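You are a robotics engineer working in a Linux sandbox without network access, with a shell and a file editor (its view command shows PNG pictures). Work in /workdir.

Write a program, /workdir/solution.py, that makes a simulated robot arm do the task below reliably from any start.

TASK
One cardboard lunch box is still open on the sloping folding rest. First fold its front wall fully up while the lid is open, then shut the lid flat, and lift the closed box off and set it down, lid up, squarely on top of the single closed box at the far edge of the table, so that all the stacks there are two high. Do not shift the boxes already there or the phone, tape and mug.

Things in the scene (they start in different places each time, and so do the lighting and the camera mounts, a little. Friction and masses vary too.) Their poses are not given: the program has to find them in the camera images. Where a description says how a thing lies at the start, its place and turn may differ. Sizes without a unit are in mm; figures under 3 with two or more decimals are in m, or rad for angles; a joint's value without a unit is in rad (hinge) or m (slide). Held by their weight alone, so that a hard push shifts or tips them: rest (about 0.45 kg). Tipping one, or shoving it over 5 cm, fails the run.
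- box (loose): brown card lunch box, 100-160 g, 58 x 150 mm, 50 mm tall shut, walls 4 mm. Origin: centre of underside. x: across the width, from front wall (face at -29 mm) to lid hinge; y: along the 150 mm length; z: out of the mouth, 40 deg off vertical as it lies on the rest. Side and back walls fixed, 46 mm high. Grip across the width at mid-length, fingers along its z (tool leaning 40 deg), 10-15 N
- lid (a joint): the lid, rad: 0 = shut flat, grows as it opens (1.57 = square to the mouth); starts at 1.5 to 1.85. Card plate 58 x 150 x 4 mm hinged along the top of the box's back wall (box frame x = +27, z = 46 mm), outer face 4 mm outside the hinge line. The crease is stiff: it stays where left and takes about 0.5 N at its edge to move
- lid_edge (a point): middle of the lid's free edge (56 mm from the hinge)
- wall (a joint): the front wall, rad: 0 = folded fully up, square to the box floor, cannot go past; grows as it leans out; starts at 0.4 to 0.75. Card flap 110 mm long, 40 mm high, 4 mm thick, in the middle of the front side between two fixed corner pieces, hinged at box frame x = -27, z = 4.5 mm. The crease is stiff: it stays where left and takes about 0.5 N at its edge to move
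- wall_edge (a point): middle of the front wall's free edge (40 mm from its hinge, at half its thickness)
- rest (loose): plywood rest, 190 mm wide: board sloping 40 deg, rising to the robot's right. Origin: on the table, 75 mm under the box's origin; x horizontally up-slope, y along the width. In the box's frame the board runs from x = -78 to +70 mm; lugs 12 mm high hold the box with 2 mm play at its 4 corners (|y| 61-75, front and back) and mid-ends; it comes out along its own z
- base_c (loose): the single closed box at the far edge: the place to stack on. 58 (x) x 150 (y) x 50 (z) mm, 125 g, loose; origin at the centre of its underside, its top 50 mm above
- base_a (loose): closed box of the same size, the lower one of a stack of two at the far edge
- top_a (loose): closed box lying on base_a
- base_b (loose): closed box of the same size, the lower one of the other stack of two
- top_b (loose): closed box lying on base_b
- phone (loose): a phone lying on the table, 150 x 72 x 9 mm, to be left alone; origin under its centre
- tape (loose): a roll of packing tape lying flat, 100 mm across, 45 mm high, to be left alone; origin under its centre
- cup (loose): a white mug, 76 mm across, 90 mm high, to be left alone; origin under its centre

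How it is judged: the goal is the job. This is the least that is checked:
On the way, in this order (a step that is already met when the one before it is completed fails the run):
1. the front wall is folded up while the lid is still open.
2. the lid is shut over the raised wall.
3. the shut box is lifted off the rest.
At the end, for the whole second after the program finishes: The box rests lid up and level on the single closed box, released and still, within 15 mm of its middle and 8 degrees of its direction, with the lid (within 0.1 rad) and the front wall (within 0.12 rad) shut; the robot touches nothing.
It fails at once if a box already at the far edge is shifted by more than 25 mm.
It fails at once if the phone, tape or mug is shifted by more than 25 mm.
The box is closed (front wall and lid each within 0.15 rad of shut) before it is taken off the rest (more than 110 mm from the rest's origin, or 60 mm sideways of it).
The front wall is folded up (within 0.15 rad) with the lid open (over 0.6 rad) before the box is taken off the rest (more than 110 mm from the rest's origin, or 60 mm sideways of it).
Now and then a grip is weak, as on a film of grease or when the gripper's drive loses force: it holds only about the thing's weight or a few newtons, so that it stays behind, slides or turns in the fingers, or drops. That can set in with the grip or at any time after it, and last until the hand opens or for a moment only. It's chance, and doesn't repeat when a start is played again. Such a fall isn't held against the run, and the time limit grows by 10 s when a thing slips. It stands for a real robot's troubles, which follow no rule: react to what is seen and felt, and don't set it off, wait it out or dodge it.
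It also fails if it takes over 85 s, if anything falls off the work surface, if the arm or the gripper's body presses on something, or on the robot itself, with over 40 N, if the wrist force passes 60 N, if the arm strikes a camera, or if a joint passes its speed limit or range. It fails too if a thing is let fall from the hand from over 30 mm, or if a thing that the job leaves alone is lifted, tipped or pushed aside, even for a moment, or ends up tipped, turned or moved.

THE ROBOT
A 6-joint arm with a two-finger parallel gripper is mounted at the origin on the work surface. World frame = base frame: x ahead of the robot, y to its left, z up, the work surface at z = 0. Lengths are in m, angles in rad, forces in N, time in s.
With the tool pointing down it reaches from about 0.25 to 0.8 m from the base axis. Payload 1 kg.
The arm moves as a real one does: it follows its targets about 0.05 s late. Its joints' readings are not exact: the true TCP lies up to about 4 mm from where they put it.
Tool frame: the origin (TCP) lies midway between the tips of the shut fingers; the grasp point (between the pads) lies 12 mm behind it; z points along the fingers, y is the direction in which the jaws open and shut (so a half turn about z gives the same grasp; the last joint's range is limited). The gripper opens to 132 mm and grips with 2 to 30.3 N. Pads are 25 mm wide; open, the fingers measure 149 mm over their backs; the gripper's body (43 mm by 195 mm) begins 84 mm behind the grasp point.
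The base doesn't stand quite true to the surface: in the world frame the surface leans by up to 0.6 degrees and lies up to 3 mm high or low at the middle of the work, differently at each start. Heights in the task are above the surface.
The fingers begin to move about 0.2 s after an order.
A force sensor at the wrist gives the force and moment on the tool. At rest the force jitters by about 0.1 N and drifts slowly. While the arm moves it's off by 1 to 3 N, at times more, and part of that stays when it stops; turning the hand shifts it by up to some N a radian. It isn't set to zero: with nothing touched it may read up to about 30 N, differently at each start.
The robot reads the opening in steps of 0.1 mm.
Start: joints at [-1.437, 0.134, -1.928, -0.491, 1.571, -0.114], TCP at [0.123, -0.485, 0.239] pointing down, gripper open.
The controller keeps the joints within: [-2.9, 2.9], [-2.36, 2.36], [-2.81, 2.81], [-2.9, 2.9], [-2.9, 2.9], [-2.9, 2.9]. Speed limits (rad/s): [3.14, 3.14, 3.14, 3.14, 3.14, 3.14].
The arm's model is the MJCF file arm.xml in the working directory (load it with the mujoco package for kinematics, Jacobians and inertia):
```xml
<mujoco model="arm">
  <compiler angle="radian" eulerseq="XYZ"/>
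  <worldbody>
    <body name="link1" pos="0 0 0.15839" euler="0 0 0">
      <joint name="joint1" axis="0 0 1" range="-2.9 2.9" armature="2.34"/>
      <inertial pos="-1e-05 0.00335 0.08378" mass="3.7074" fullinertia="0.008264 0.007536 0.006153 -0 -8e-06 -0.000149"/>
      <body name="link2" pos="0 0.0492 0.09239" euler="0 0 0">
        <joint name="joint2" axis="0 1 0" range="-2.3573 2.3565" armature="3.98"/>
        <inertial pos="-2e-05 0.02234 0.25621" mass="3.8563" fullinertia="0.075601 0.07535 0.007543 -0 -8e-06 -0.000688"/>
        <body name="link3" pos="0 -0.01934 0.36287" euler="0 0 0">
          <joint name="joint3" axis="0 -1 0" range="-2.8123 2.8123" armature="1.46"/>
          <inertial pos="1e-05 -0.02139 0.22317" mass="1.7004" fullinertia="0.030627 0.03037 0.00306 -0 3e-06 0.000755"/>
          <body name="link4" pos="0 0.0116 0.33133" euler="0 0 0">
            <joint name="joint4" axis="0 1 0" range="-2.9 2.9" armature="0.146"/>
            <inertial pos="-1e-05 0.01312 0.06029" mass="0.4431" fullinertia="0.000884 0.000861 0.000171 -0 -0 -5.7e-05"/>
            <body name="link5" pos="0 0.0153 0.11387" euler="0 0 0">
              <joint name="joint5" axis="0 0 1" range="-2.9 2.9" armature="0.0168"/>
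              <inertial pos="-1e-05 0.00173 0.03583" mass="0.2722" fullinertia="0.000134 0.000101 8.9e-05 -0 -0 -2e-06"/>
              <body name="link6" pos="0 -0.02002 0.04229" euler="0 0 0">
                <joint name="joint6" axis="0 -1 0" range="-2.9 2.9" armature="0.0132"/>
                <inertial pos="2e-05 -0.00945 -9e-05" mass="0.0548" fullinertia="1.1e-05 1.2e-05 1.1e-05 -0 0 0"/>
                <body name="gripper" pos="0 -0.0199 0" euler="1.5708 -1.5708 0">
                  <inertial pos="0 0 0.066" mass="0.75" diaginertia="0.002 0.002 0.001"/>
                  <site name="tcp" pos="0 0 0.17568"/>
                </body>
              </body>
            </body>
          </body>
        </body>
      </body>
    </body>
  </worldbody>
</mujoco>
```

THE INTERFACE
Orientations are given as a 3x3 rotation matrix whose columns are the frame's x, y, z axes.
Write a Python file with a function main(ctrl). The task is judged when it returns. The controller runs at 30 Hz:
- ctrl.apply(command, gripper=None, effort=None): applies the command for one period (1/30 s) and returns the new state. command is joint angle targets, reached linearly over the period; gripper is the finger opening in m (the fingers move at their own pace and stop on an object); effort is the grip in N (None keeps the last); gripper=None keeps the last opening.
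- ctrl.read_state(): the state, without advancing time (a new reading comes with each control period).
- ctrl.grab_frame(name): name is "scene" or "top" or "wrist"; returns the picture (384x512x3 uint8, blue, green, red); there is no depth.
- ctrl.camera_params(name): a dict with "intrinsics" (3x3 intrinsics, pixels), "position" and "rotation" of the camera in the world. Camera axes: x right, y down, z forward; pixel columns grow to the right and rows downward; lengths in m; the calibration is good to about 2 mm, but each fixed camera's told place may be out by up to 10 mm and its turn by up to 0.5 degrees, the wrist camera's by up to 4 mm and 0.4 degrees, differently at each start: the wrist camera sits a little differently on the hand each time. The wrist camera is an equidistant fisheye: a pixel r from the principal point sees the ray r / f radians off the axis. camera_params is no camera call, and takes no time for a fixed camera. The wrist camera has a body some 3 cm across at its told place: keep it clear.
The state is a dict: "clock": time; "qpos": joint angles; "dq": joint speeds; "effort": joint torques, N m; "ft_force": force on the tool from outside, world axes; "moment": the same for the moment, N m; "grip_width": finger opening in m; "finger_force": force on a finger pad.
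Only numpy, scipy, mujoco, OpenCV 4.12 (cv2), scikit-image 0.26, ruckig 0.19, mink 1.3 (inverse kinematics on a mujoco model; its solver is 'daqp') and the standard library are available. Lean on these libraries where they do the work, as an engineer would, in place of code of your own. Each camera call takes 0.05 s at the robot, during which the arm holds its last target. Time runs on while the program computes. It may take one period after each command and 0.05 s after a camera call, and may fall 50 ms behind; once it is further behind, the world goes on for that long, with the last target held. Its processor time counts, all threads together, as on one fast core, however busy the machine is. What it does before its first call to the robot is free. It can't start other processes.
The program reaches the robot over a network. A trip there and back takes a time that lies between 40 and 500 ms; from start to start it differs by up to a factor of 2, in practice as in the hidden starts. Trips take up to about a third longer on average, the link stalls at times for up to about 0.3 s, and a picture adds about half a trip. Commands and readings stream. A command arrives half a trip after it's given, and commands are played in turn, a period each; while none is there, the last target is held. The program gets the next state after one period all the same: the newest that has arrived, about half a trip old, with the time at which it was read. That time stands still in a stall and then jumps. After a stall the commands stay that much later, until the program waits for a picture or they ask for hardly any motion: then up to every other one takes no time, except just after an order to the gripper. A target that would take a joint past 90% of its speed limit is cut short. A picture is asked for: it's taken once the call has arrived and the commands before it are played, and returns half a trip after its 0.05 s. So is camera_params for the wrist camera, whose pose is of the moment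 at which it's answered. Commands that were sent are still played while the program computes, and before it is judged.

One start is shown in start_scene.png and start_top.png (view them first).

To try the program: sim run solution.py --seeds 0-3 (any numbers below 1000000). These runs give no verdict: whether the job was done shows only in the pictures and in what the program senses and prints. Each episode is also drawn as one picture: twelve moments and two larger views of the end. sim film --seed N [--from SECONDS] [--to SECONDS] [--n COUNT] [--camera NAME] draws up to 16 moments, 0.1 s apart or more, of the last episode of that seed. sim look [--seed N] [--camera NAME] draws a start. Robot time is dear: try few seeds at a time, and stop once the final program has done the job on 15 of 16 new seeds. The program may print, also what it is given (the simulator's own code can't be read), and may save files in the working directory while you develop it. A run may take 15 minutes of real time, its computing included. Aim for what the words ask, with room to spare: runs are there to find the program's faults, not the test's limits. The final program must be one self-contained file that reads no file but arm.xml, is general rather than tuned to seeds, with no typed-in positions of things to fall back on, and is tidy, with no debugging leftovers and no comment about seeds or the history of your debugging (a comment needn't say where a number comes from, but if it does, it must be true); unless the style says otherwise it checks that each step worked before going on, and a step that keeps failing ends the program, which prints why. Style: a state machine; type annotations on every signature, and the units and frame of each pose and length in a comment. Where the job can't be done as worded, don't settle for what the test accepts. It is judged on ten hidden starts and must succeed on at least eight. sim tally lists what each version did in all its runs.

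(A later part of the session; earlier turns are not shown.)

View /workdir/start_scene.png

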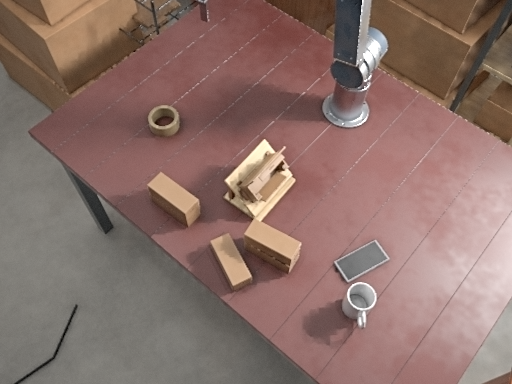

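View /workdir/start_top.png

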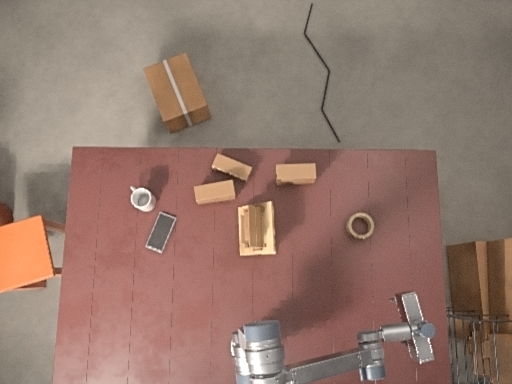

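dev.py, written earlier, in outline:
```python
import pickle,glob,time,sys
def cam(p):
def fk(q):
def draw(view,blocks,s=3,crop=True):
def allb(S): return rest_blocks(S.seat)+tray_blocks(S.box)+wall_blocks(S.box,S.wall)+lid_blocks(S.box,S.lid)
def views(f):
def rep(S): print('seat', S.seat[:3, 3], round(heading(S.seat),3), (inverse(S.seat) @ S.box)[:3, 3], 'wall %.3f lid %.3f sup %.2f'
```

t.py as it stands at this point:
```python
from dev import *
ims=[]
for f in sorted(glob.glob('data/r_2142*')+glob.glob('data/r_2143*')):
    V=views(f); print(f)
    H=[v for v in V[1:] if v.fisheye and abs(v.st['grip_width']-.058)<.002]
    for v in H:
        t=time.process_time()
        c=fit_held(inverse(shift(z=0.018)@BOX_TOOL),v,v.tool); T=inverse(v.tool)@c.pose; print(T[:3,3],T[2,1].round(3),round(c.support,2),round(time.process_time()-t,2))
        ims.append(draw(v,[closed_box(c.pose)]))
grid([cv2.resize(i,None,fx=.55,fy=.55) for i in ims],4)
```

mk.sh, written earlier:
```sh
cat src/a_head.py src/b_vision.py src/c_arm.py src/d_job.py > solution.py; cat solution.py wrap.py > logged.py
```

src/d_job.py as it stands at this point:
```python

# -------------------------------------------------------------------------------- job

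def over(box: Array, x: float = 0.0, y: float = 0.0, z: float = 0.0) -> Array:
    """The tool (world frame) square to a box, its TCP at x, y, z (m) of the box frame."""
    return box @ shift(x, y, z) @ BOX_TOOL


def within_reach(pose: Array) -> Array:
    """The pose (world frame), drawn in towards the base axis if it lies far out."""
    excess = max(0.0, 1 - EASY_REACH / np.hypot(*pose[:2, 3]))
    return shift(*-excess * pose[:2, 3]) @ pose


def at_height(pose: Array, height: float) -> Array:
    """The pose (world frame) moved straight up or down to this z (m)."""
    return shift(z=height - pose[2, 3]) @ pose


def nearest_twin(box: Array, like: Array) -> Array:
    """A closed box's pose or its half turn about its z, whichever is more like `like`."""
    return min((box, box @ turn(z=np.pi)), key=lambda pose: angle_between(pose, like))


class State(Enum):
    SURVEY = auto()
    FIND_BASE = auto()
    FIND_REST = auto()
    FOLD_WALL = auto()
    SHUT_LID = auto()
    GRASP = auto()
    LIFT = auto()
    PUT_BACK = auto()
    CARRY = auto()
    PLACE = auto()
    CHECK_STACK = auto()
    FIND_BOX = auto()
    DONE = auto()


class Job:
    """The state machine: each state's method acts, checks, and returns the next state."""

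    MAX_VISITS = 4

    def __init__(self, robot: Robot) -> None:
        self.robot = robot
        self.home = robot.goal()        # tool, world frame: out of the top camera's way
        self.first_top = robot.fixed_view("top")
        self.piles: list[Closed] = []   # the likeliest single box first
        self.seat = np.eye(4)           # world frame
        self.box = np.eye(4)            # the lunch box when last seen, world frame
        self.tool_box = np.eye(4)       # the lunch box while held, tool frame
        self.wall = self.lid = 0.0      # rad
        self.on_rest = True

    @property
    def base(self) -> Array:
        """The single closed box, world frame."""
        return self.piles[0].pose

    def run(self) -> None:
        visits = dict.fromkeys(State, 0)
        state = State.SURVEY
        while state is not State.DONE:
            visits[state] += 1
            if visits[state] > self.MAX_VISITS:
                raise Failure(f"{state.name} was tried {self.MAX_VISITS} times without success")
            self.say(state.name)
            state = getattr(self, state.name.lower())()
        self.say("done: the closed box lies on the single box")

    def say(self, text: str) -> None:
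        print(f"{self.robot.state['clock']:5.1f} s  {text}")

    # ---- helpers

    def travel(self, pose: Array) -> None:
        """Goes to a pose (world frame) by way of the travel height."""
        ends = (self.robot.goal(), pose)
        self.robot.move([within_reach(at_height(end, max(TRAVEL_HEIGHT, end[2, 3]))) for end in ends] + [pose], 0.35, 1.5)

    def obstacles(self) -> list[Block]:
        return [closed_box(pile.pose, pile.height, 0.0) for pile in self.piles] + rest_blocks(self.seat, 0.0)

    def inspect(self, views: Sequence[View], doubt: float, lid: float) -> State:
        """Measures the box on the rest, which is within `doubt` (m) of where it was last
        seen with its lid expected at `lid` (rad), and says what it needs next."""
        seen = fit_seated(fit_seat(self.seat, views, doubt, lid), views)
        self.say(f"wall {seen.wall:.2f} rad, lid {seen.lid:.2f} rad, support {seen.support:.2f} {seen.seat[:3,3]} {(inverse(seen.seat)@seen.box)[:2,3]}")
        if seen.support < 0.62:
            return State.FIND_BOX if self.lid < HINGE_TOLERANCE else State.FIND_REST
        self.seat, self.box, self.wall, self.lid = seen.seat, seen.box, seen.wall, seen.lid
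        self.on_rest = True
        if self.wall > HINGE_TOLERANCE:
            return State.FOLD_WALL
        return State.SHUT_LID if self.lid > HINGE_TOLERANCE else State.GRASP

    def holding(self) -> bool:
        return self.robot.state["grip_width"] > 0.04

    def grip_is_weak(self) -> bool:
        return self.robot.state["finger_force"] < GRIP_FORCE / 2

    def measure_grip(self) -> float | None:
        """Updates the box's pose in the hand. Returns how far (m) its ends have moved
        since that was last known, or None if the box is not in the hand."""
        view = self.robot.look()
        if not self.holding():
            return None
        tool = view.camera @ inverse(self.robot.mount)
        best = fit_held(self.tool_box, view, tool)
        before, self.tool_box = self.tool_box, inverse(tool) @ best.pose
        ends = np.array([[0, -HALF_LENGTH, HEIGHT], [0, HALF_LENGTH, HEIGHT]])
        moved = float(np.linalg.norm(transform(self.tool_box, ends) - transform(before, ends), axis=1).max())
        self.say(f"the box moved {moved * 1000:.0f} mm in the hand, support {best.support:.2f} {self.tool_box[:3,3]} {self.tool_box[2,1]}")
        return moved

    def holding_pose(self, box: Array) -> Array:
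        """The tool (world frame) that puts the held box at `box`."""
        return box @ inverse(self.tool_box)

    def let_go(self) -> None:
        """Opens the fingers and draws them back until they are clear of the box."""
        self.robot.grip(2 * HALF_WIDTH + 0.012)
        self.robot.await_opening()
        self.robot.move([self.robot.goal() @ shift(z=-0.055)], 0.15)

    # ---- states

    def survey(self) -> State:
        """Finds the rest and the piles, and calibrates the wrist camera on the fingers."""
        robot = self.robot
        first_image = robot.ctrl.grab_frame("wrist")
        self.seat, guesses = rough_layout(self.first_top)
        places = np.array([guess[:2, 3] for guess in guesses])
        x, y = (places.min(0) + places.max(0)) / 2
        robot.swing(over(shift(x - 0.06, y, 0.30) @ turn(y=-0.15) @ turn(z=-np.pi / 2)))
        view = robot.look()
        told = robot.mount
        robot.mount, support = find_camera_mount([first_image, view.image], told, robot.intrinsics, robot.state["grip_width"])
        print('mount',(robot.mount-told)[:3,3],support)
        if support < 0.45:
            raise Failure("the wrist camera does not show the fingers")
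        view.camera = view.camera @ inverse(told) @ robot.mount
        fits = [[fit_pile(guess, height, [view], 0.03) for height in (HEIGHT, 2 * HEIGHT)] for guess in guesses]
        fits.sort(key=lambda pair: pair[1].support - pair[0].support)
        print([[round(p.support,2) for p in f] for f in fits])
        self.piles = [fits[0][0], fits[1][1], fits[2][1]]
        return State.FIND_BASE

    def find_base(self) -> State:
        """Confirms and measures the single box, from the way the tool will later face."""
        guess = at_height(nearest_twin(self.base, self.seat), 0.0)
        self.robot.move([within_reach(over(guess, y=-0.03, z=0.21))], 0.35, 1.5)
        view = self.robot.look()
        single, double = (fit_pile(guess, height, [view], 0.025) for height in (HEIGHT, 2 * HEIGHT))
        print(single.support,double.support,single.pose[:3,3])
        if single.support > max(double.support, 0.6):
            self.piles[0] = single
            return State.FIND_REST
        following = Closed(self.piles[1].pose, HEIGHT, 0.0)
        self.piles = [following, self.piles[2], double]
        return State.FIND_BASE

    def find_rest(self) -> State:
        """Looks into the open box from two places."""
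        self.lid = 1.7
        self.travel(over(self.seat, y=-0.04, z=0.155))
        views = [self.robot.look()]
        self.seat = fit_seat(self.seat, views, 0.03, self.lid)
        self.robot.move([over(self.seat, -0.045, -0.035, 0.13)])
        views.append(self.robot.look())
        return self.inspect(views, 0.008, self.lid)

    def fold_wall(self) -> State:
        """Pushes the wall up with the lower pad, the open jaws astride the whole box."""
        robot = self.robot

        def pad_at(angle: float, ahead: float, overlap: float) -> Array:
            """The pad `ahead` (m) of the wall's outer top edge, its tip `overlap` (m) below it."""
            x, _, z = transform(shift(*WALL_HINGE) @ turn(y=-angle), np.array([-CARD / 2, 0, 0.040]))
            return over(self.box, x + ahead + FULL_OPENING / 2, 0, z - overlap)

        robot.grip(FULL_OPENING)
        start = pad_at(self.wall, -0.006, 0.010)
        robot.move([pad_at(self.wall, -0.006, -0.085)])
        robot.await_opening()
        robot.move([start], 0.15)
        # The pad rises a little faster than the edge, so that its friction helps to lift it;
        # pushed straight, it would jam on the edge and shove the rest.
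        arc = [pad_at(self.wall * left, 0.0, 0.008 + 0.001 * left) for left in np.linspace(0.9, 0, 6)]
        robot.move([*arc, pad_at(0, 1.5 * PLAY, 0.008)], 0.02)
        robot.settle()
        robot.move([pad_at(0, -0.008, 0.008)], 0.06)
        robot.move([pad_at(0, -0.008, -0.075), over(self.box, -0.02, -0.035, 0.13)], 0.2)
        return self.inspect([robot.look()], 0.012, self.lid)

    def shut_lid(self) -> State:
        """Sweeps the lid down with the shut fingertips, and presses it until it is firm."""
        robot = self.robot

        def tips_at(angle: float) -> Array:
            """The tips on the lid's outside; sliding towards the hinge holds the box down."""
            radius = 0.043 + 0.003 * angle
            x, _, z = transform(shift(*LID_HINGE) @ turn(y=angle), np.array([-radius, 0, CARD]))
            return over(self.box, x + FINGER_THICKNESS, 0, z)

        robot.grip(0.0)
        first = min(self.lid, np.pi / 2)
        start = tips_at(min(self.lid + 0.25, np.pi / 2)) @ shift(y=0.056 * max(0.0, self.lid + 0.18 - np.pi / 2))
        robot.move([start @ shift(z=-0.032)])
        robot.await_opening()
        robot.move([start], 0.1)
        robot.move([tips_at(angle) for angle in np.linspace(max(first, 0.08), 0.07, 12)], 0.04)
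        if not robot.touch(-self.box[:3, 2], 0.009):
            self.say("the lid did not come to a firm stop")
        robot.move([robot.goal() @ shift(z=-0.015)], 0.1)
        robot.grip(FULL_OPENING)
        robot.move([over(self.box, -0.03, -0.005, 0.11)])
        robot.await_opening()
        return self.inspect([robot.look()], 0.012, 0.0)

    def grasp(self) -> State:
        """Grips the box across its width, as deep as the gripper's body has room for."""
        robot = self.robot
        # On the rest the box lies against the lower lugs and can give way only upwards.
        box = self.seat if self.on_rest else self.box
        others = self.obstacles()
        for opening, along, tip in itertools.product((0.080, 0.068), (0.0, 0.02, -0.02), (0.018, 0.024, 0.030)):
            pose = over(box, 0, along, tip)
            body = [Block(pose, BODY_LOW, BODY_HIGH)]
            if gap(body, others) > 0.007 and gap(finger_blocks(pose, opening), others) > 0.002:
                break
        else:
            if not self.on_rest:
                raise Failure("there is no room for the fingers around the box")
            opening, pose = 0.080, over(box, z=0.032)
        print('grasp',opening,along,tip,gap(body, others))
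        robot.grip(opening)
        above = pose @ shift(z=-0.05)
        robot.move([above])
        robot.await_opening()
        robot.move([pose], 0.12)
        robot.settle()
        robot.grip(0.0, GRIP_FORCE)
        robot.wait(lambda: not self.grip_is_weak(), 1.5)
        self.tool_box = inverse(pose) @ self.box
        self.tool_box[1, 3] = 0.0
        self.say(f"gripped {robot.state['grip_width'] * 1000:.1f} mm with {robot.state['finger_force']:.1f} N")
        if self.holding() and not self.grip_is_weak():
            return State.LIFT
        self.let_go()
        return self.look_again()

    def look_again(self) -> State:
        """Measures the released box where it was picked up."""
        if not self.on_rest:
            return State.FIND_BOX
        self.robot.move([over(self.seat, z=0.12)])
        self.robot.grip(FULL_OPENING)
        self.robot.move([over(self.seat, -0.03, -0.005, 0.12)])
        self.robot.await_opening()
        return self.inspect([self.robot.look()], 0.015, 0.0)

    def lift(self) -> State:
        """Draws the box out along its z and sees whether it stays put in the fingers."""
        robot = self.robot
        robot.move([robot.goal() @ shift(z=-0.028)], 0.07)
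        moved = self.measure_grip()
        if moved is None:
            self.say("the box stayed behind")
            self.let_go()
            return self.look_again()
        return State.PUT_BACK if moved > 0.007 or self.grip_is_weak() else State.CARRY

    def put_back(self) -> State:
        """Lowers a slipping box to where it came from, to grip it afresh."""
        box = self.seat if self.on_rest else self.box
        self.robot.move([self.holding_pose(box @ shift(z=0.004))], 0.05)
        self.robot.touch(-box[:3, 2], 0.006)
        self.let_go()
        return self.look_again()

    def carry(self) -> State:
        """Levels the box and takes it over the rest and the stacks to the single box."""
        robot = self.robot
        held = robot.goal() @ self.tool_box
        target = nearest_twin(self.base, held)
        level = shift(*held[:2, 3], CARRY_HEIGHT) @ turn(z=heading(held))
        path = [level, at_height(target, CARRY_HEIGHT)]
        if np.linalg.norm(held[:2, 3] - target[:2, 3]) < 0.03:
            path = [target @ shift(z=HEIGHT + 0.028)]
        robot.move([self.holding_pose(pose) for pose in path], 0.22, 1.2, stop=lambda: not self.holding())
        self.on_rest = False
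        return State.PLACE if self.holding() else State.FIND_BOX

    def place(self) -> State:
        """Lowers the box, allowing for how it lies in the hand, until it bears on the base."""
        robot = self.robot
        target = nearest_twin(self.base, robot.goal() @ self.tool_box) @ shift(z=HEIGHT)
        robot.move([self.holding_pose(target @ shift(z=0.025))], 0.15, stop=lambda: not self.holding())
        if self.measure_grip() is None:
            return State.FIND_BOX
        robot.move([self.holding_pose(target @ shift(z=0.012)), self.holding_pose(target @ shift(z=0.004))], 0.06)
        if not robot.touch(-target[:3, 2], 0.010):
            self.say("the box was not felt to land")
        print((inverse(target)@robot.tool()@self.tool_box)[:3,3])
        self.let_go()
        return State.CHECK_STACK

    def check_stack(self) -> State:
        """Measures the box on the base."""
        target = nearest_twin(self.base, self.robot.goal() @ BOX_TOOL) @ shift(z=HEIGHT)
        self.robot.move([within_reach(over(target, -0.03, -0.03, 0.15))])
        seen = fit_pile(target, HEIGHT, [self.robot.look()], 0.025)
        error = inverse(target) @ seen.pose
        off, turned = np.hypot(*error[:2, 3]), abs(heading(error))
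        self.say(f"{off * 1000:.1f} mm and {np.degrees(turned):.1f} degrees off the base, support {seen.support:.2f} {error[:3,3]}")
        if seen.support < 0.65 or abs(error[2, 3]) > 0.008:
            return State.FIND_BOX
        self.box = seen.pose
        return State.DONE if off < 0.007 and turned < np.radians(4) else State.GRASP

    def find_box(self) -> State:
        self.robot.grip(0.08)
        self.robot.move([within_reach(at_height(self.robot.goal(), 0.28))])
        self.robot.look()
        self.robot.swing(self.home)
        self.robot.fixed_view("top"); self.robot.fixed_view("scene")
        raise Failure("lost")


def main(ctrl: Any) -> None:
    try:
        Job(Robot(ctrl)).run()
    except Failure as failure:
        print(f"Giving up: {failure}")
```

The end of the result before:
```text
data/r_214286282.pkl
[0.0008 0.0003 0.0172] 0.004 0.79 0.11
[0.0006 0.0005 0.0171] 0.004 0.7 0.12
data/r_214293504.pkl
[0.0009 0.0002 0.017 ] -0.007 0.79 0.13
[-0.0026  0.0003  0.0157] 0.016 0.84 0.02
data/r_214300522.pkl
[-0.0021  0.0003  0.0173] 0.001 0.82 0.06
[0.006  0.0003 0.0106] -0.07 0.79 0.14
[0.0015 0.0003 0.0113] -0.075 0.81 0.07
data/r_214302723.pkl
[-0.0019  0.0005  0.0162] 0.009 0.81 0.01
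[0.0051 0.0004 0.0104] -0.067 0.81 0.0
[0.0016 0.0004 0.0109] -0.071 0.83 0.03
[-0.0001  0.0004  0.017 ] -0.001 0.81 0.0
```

```bash
cd /workdir; python - <<'E'
s=open('src/d_job.py').read()
s=s.replace('''        if self.holding() and not self.grip_is_weak():
            return State.LIFT''','''        if self.measure_grip() is not None and not self.grip_is_weak():
            return State.LIFT''').replace("moved > 0.007 or","moved > 0.005 or")
open('src/d_job.py','w').write(s)
E
sh mk.sh; sim run logged.py --seeds 4-11 | grep -v -E "SURVEY|FIND_BASE|FIND_REST|drawn|printed"
```

```text
seed 4: ran (36.34 s, 1.46 s of it while the program computed)
  peaks (forces smoothed over 0.04 s; joint_speed as a share of its limit): {'wrist_N': 8.15, 'joint_speed': 0.48}
    mount [-0.0014 -0.0009 -0.0029] 0.694419887346717
    [[0.81, 0.51], [0.54, 0.68], [0.37, 0.87]]
    0.8750129004558885 0.5700462005056796 [ 0.6356 -0.1992 -0.0003]
      8.4 s  wall 0.56 rad, lid 1.56 rad, support 0.82 [0.4687 0.0404 0.0759] [-0.0024  0.0005]
      8.4 s  FOLD_WALL
     14.8 s  wall -0.01 rad, lid 1.57 rad, support 0.82 [0.4685 0.0402 0.0757] [-0.0029  0.0004]
     14.8 s  SHUT_LID
     22.0 s  wall 0.00 rad, lid 0.02 rad, support 0.82 [0.4683 0.0394 0.0759] [-0.0025  0.    ]
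     22.0 s  GRASP
    grasp 0.08 0.0 0.018 0.11399999999999996
     24.3 s  gripped 57.8 mm with 15.0 N
     24.7 s  the box moved 1 mm in the hand, support 0.76 [-0.0005 -0.0001  0.0174] 0.001524342218482362
     24.7 s  LIFT
     26.2 s  the box moved 1 mm in the hand, support 0.78 [-0.0007 -0.      0.0172] 0.005287150368187733
     26.2 s  CARRY
     28.7 s  PLACE
     30.1 s  the box moved 2 mm in the hand, support 0.77 [-0.0014  0.0001  0.0167] 0.01866090803221361
    [-0.0003  0.0001  0.0007]
     33.6 s  CHECK_STACK
     34.9 s  1.5 mm and 0.1 degrees off the base, support 0.86 [-0.001   0.0011 -0.0003]
     34.9 s  done: the closed box lies on the single box
    data/r_214388936.pkl
seed 5: ran (37.62 s, 1.38 s of it while the program computed)
  peaks (forces smoothed over 0.04 s; joint_speed as a share of its limit): {'wrist_N': 7.05, 'joint_speed': 0.64}
    mount [-0.0036 -0.0015 -0.0021] 0.721171544936414
    [[0.77, 0.42], [0.55, 0.77], [0.54, 0.8]]
    0.8735379117080965 0.5027126778538028 [ 0.6642 -0.2742 -0.0037]
      8.7 s  wall 0.48 rad, lid 1.78 rad, support 0.79 [0.4698 0.1218 0.0742] [-0.0022  0.0001]
      8.7 s  FOLD_WALL
     14.9 s  wall -0.01 rad, lid 1.79 rad, support 0.83 [0.4699 0.1213 0.0743] [-0.0027 -0.    ]
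     14.9 s  SHUT_LID
     22.4 s  wall 0.00 rad, lid 0.05 rad, support 0.81 [0.4694 0.1205 0.0735] [-0.0024 -0.0002]
     22.4 s  GRASP
    grasp 0.08 0.0 0.018 0.07770159447050606
     24.6 s  gripped 57.8 mm with 8.3 N
     25.0 s  the box moved 1 mm in the hand, support 0.73 [0.0002 0.0005 0.0168] 0.0014689460516339157
     25.0 s  LIFT
     26.4 s  the box moved 1 mm in the hand, support 0.76 [0.0002 0.0005 0.0172] -0.00389488330530035
     26.4 s  CARRY
     29.6 s  PLACE
     31.0 s  the box moved 1 mm in the hand, support 0.83 [-0.0004  0.0005  0.0171] 0.0046302805266313215
    [ 0.0003  0.0001 -0.0028]
     35.0 s  CHECK_STACK
     36.3 s  1.1 mm and 0.0 degrees off the base, support 0.87 [ 0.0006 -0.0009 -0.0021]
     36.3 s  done: the closed box lies on the single box
    data/r_214390135.pkl
seed 6: ran (39.58 s, 1.48 s of it while the program computed)
  peaks (forces smoothed over 0.04 s; joint_speed as a share of its limit): {'wrist_N': 6.91, 'joint_speed': 0.64}
    mount [-0.0008 -0.0018  0.0024] 0.7476968965134941
    [[0.7, 0.49], [0.53, 0.76], [0.52, 0.84]]
    0.8842641258814249 0.502913980611733 [ 0.6096  0.2416 -0.0003]
      7.9 s  wall 0.42 rad, lid 1.82 rad, support 0.80 [ 0.5437 -0.0733  0.0749] [-0.0028  0.0008]
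      7.9 s  FOLD_WALL
     14.0 s  wall -0.01 rad, lid 1.81 rad, support 0.83 [ 0.544  -0.0727  0.0758] [-0.0031  0.0005]
     14.0 s  SHUT_LID
     22.0 s  wall 0.00 rad, lid 0.06 rad, support 0.86 [ 0.5427 -0.0738  0.0744] [-0.0024  0.0003]
     22.0 s  SHUT_LID
     27.4 s  wall 0.00 rad, lid 0.07 rad, support 0.86 [ 0.5422 -0.0741  0.0743] [-0.0023 -0.    ]
     27.4 s  SHUT_LID
     32.8 s  wall 0.00 rad, lid 0.06 rad, support 0.87 [ 0.5423 -0.0745  0.0743] [-0.0023 -0.0009]
     32.8 s  SHUT_LID
     38.1 s  wall 0.00 rad, lid 0.06 rad, support 0.86 [ 0.5413 -0.0748  0.0742] [-0.0023 -0.0009]
    Giving up: SHUT_LID was tried 4 times without success
    data/r_214391035.pkl
seed 7: ran (37.38 s, 1.35 s of it while the program computed)
  peaks (forces smoothed over 0.04 s; joint_speed as a share of its limit): {'wrist_N': 8.19, 'joint_speed': 0.48}
    mount [-0.0006  0.0003  0.0002] 0.7294249887076708
    [[0.81, 0.5], [0.56, 0.71], [0.57, 0.75]]
    0.8735078501414104 0.5180806182768374 [ 0.6936 -0.1049 -0.0005]
      8.4 s  wall 0.57 rad, lid 1.81 rad, support 0.78 [0.4838 0.1638 0.076 ] [-0.0023  0.0002]
      8.4 s  FOLD_WALL
     15.0 s  wall -0.01 rad, lid 1.81 rad, support 0.83 [0.484  0.1641 0.0763] [-0.0024  0.0005]
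     15.0 s  SHUT_LID
     22.8 s  wall 0.00 rad, lid 0.04 rad, support 0.83 [0.4837 0.1628 0.0756] [-0.002   0.0004]
     22.8 s  GRASP
    grasp 0.08 0.0 0.018 0.10843551829248499
     25.1 s  gripped 57.8 mm with 8.3 N
     25.5 s  the box moved 3 mm in the hand, support 0.79 [-0.0006  0.0002  0.0163] 0.011382286872432508
     25.5 s  LIFT
     26.9 s  the box moved 1 mm in the hand, support 0.82 [-0.0003  0.0002  0.0167] 0.003343880705457409
     26.9 s  CARRY
     29.6 s  PLACE
     30.9 s  the box moved 1 mm in the hand, support 0.78 [0.0002 0.0003 0.0168] -0.003989476768448477
    [-0.0003 -0.     -0.0009]
     34.8 s  CHECK_STACK
     36.0 s  0.8 mm and 0.0 degrees off the base, support 0.86 [-0.0008 -0.0003 -0.0001]
     36.0 s  done: the closed box lies on the single box
    data/r_214388908.pkl
seed 8: ran (40.89 s, 1.49 s of it while the program computed)
  peaks (forces smoothed over 0.04 s; joint_speed as a share of its limit): {'wrist_N': 6.72, 'joint_speed': 0.64}
    mount [0.0003 0.0009 0.0005] 0.7270221377794559
    [[0.82, 0.56], [0.46, 0.59], [0.54, 0.78]]
    0.8848632394549358 0.5741043311523399 [ 0.6851  0.0428 -0.0018]
      9.2 s  wall 0.74 rad, lid 1.75 rad, support 0.81 [0.4154 0.0833 0.0742] [-0.0026  0.0002]
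      9.2 s  FOLD_WALL
     16.0 s  wall -0.01 rad, lid 1.76 rad, support 0.85 [0.4154 0.0834 0.0744] [-0.0031 -0.0005]
     16.0 s  SHUT_LID
     23.6 s  wall 0.00 rad, lid 0.06 rad, support 0.85 [0.4148 0.0819 0.0736] [-0.0026 -0.001 ]
     23.6 s  SHUT_LID
     28.9 s  wall 0.00 rad, lid 0.07 rad, support 0.85 [0.414  0.0811 0.0732] [-0.0025 -0.001 ]
     28.9 s  SHUT_LID
     34.1 s  wall 0.00 rad, lid 0.07 rad, support 0.85 [0.4137 0.0804 0.0735] [-0.0024 -0.0011]
     34.1 s  SHUT_LID
     39.4 s  wall 0.00 rad, lid 0.07 rad, support 0.85 [0.4132 0.0796 0.0736] [-0.0024 -0.0011]
    Giving up: SHUT_LID was tried 4 times without success
    data/r_214415459.pkl
seed 9: ran (37.15 s, 1.47 s of it while the program computed)
  peaks (forces smoothed over 0.04 s; joint_speed as a share of its limit): {'wrist_N': 7.4, 'joint_speed': 0.64}
    mount [-0.0008 -0.0022 -0.0001] 0.6818586876615882
    [[0.71, 0.45], [0.52, 0.72], [0.62, 0.86]]
    0.8770293880657978 0.5593324603013149 [ 0.5964  0.233  -0.0024]
      8.2 s  wall 0.70 rad, lid 1.71 rad, support 0.76 [ 0.517  -0.1277  0.0736] [-0.0026  0.0002]
      8.2 s  FOLD_WALL
     14.8 s  wall 0.00 rad, lid 1.71 rad, support 0.80 [ 0.517  -0.1269  0.0741] [-0.0027 -0.0001]
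     14.8 s  SHUT_LID
     22.5 s  wall 0.00 rad, lid 0.05 rad, support 0.77 [ 0.5161 -0.1276  0.0736] [-0.0025 -0.0012]
     22.5 s  GRASP
    grasp 0.08 0.0 0.018 0.0710673863447425
     24.7 s  gripped 57.6 mm with 15.0 N
     25.1 s  the box moved 2 mm in the hand, support 0.74 [-0.0022  0.0002  0.0165] 0.0017578784162131714
     25.1 s  LIFT
     26.5 s  the box moved 1 mm in the hand, support 0.72 [-0.0015  0.0002  0.017 ] -0.01203747872062721
     26.5 s  CARRY
     29.2 s  PLACE
     30.6 s  the box moved 1 mm in the hand, support 0.65 [-0.0012  0.0002  0.0168] -0.001285655196490666
    [-0.0004 -0.0001 -0.0008]
     34.5 s  CHECK_STACK
     35.8 s  0.9 mm and 0.3 degrees off the base, support 0.86 [-0.0006  0.0006 -0.001 ]
     35.8 s  done: the closed box lies on the single box
    data/r_214413177.pkl
seed 10: ran (36.31 s, 1.35 s of it while the program computed)
  peaks (forces smoothed over 0.04 s; joint_speed as a share of its limit): {'wrist_N': 5.95, 'joint_speed': 0.58}
    mount [ 0.0015  0.0019 -0.0026] 0.771009435160802
    [[0.9, 0.64], [0.59, 0.74], [0.61, 0.8]]
    0.8887509287121784 0.5051136840844438 [ 0.6242  0.0946 -0.0005]
      8.0 s  wall 0.51 rad, lid 1.78 rad, support 0.77 [ 0.5293 -0.1822  0.0738] [-0.0026  0.0007]
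      8.0 s  FOLD_WALL
     14.3 s  wall -0.01 rad, lid 1.78 rad, support 0.81 [ 0.5295 -0.1817  0.0741] [-0.0028  0.0003]
     14.3 s  SHUT_LID
     22.1 s  wall 0.00 rad, lid 0.06 rad, support 0.83 [ 0.5283 -0.1831  0.0733] [-0.0021 -0.0003]
     22.1 s  GRASP
    grasp 0.08 0.0 0.018 0.06636208965117794
     24.4 s  gripped 57.8 mm with 15.0 N
     24.8 s  the box moved 4 mm in the hand, support 0.74 [0.0007 0.0001 0.0161] 0.01670866712285422
     24.8 s  LIFT
     26.2 s  the box moved 0 mm in the hand, support 0.81 [0.0009 0.0002 0.0162] 0.012730413762333295
     26.2 s  CARRY
     28.5 s  PLACE
     29.8 s  the box moved 3 mm in the hand, support 0.74 [-0.0016  0.0004  0.0162] 0.005419065180846059
    [-0.0004  0.0002 -0.0006]
     33.7 s  CHECK_STACK
     34.9 s  2.4 mm and 0.1 degrees off the base, support 0.89 [-0.002   0.0013 -0.0002]
     34.9 s  done: the closed box lies on the single box
    data/r_214414248.pkl
seed 11: ran (35.28 s, 1.35 s of it while the program computed)
  peaks (forces smoothed over 0.04 s; joint_speed as a share of its limit): {'wrist_N': 5.88, 'joint_speed': 0.64}
    mount [ 0.0022 -0.0018 -0.0015] 0.6895049614115403
    [[0.8, 0.51], [0.63, 0.84], [0.49, 0.73]]
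    0.8869542019912996 0.5382291111731674 [ 0.6037  0.2888 -0.0034]
      7.5 s  wall 0.56 rad, lid 1.62 rad, support 0.81 [ 0.505  -0.0207  0.0709] [-0.0027 -0.0001]
      7.5 s  FOLD_WALL
     13.9 s  wall -0.01 rad, lid 1.62 rad, support 0.84 [ 0.5053 -0.0202  0.0711] [-0.0029 -0.0001]
     13.9 s  SHUT_LID
     21.0 s  wall 0.00 rad, lid 0.03 rad, support 0.84 [ 0.5044 -0.0207  0.0709] [-0.0026 -0.0004]
     21.0 s  GRASP
    grasp 0.08 0.0 0.018 0.09285739933193168
     23.2 s  gripped 57.8 mm with 15.1 N
     23.5 s  the box moved 4 mm in the hand, support 0.77 [-0.0024  0.0002  0.0163] 0.025588928897845822
     23.5 s  LIFT
     24.9 s  the box moved 2 mm in the hand, support 0.81 [-0.0016  0.0002  0.0171] 0.008832102224107496
     24.9 s  CARRY
     27.3 s  PLACE
     28.6 s  the box moved 1 mm in the hand, support 0.77 [-0.001   0.0001  0.0173] -0.003204954227817376
    [-0.0003  0.0003 -0.0026]
     32.7 s  CHECK_STACK
     33.9 s  0.9 mm and 0.1 degrees off the base, support 0.88 [ 0.      0.0009 -0.0018]
     33.9 s  done: the closed box lies on the single box
    data/r_214414730.pkl
8 run
```

```bash
cd /workdir; cat > t.py <<'E'
from dev import *
ims=[]
for f in ['data/r_214391035.pkl','data/r_214415459.pkl','data/r_214388936.pkl','data/r_214414248.pkl']:
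    V=views(f); o=pickle.load(open(f,'rb'))
    seat,_=rough_layout(V[0]); seat=fit_seat(seat,V[4:6],0.028,1.7); S0=fit_seated(fit_seat(seat,[V[6]],.01,1.7),[V[6]])
    v=V[7]; S=fit_seated(fit_seat(seat,[v],0.008,0.),[v]); rep(S0);rep(S)
    L=[l[2] for l in o['log'] if V[6].st['clock']<l[2]['clock']<v.st['clock'] and l[2]['finger_force']>0.6]
    for l in L[:3]: print('  ',l['finger_force'],(inverse(S0.box)@fk(l['qpos']))[:3,3])
    ims.append(draw(v,allb(S)[:-3]+allb(S)[-2:]))
grid(ims)
E
python t.py
```

View /workdir/m.png

```text
seat [ 0.5439 -0.0726  0.0759] -1.957 [-0.0032  0.0008  0.    ] wall -0.010 lid 1.811 sup 0.83
seat [ 0.5427 -0.0737  0.0746] -1.954 [-0.0026  0.0006 -0.    ] wall 0.000 lid 0.065 sup 0.86
   1.0798254933069984 [-0.0073  0.0002  0.0504]
   1.396326039248379 [-0.0073  0.0003  0.0504]
   1.6594470063500921 [-0.0073  0.0003  0.0503]
seat [0.4154 0.0834 0.0745] -1.592 [-0.0033 -0.0004  0.    ] wall -0.014 lid 1.754 sup 0.85
seat [0.4148 0.082  0.0737] -1.59 [-0.0027 -0.0008  0.    ] wall 0.000 lid 0.056 sup 0.85
   0.8817873446677993 [-0.0073  0.0002  0.0507]
   1.9495499105323688 [-0.0074  0.0002  0.0506]
   2.2900776080496144 [-0.0074  0.0002  0.0506]
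seat [0.4687 0.0408 0.0766] -1.959 [-0.003   0.0006  0.    ] wall -0.014 lid 1.567 sup 0.82
seat [0.4685 0.0401 0.0769] -1.956 [-0.0026  0.0004  0.    ] wall 0.000 lid 0.026 sup 0.82
   0.9283965280337725 [-0.0074  0.0003  0.0503]
   1.7463490765658207 [-0.0075  0.0004  0.0502]
   1.9976251968182623 [-0.0075  0.0004  0.0502]
seat [ 0.5295 -0.1816  0.0742] -2.139 [-0.0028  0.0005 -0.    ] wall -0.010 lid 1.779 sup 0.81
seat [ 0.5284 -0.1829  0.0735] -2.138 [-0.0022 -0.     -0.    ] wall 0.000 lid 0.059 sup 0.83
   1.053559880656394 [-0.0073  0.0002  0.05  ]
   1.3763485066738212 [-0.0074  0.0002  0.05  ]
   1.6733796562766656 [-0.0074  0.0002  0.05  ]
```

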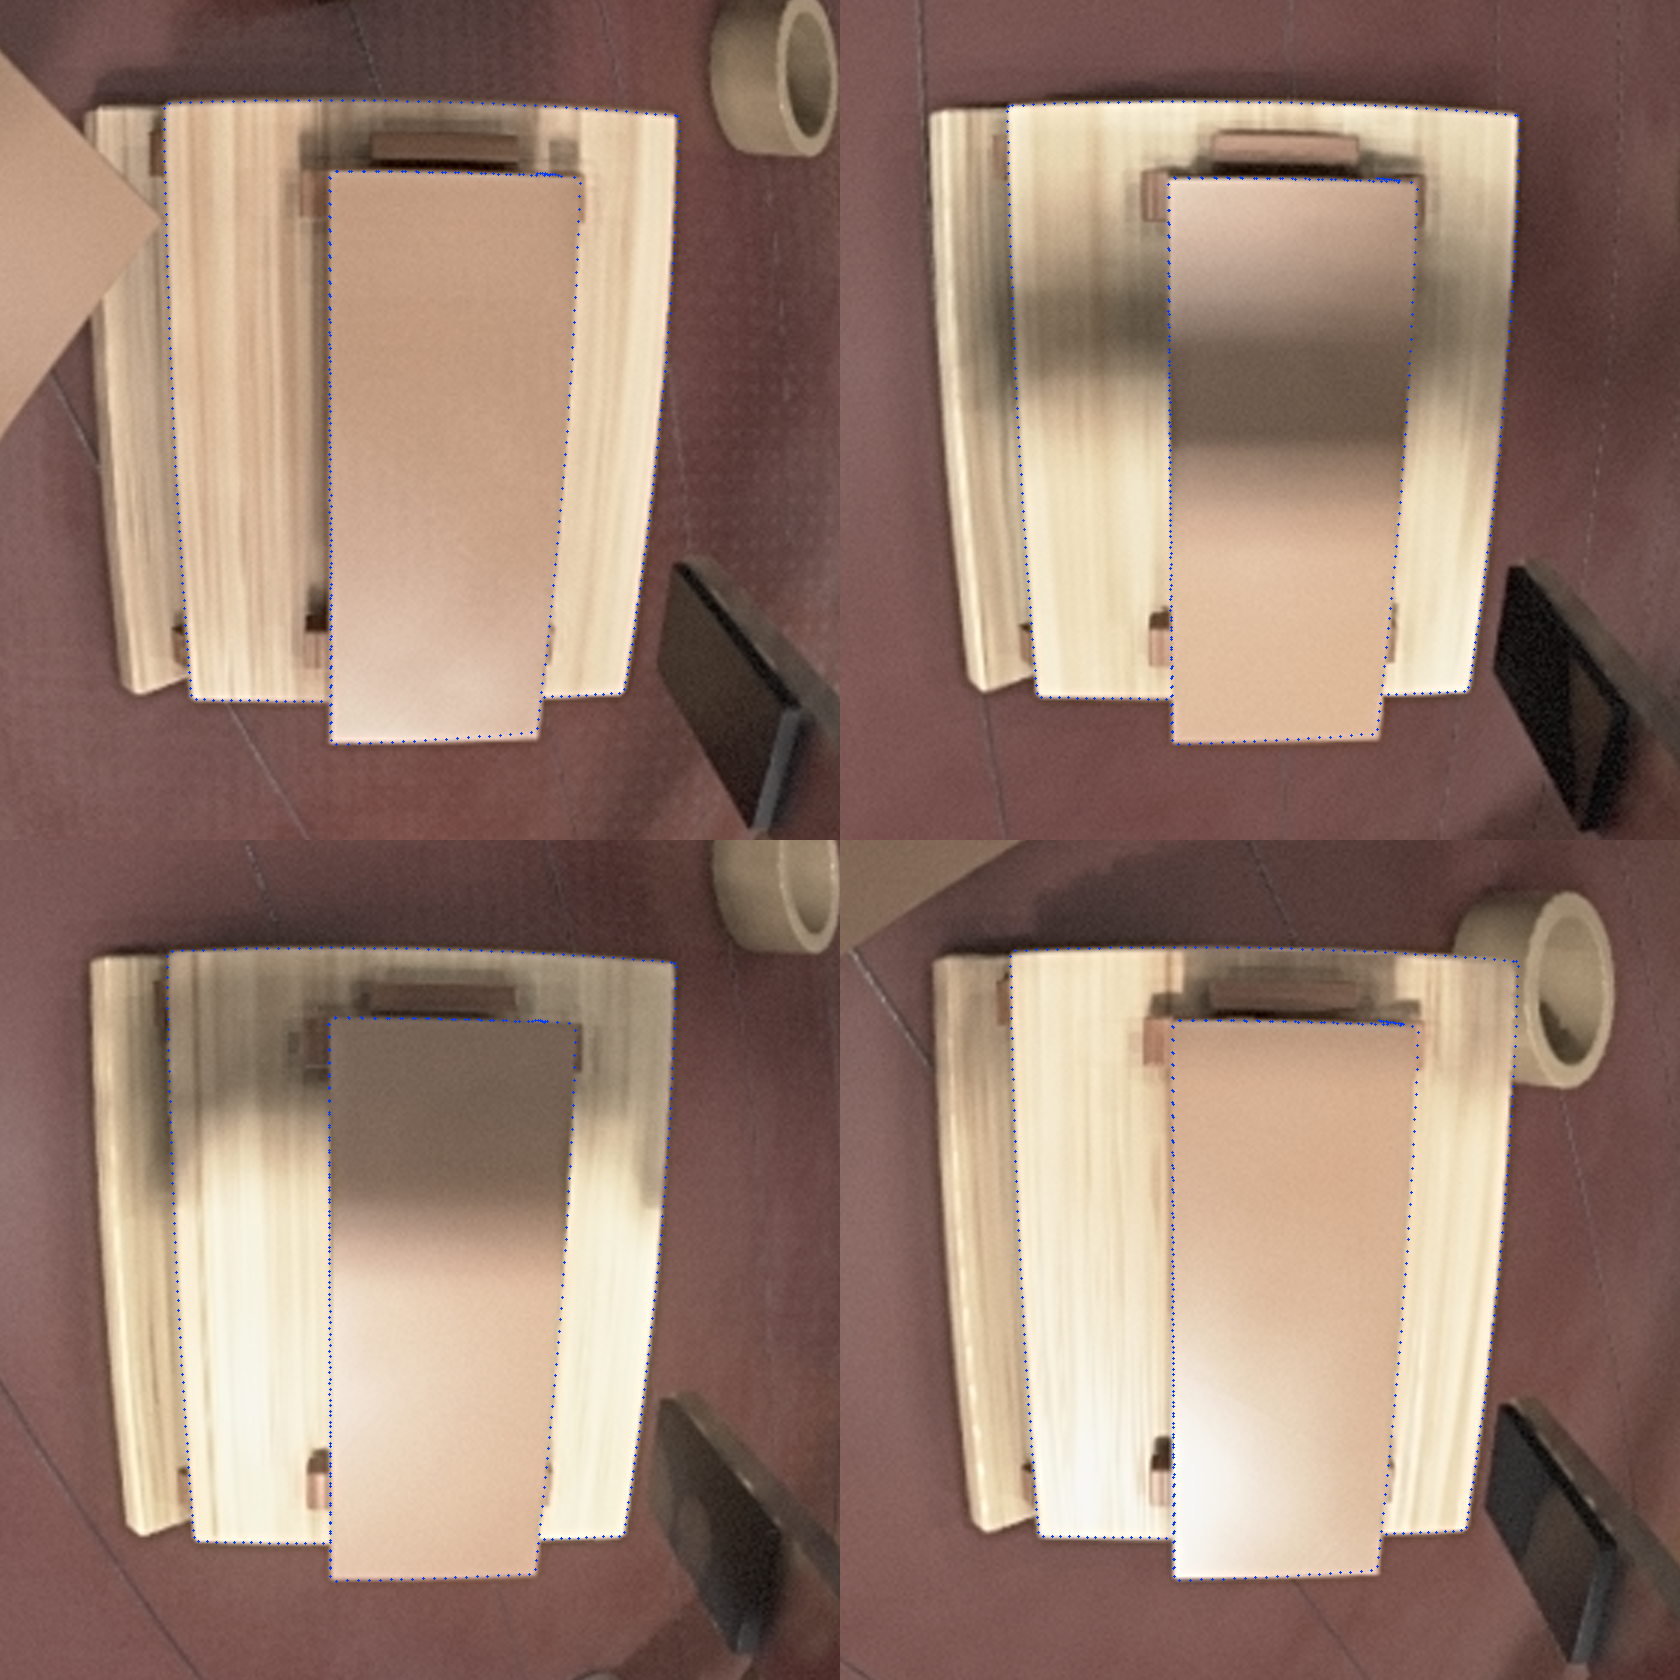

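```bash
cd /workdir; cat > t.py <<'E'
from dev import *
for f in ['data/r_214391035.pkl','data/r_214415459.pkl']:
    V=views(f); o=pickle.load(open(f,'rb'))
    for i in (7,8):
        L=[l[2] for l in o['log'] if V[i].st['clock']<l[2]['clock']<V[i+1].st['clock']]
        seat,_=rough_layout(V[0]); seat=fit_seat(seat,V[4:6],0.028,1.7)
        k=[j for j,l in enumerate(L) if l['finger_force']>0.02][0]
        print([(round(l['finger_force'],2),round(1e3*(inverse(seat)@fk(l['qpos']))[2,3],2)) for l in L[k-3:k+9]])
E
python t.py | sed 's/np.float64//g'
```

```text
[(0.0, (52.08)), (0.0, (51.94)), (0.0, (51.76)), (1.27, (51.56)), (1.89, (51.53)), (1.7, (51.54)), (1.92, (51.53)), (2.38, (51.51)), (2.59, (51.49)), (2.6, (51.49)), (2.61, (51.49)), (2.6, (51.49))]
[(0.0, (51.75)), (0.0, (51.57)), (0.0, (51.44)), (1.3, (51.28)), (1.54, (51.25)), (1.54, (51.25)), (1.54, (51.25)), (1.54, (51.25)), (2.68, (51.21)), (2.73, (51.2)), (2.72, (51.21)), (2.72, (51.2))]
[(0.0, (51.28)), (0.0, (51.06)), (0.0, (50.85)), (1.14, (50.72)), (1.48, (50.69)), (1.66, (50.69)), (2.17, (50.66)), (2.48, (50.65)), (2.36, (50.65)), (2.23, (50.64)), (2.25, (50.64)), (2.63, (50.62))]
[(0.0, (50.78)), (0.0, (50.55)), (0.0, (50.36)), (1.51, (50.23)), (1.77, (50.21)), (1.96, (50.21)), (2.34, (50.17)), (2.58, (50.1)), (2.64, (50.08)), (2.64, (50.09)), (2.64, (50.09)), (2.87, (50.07))]
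```

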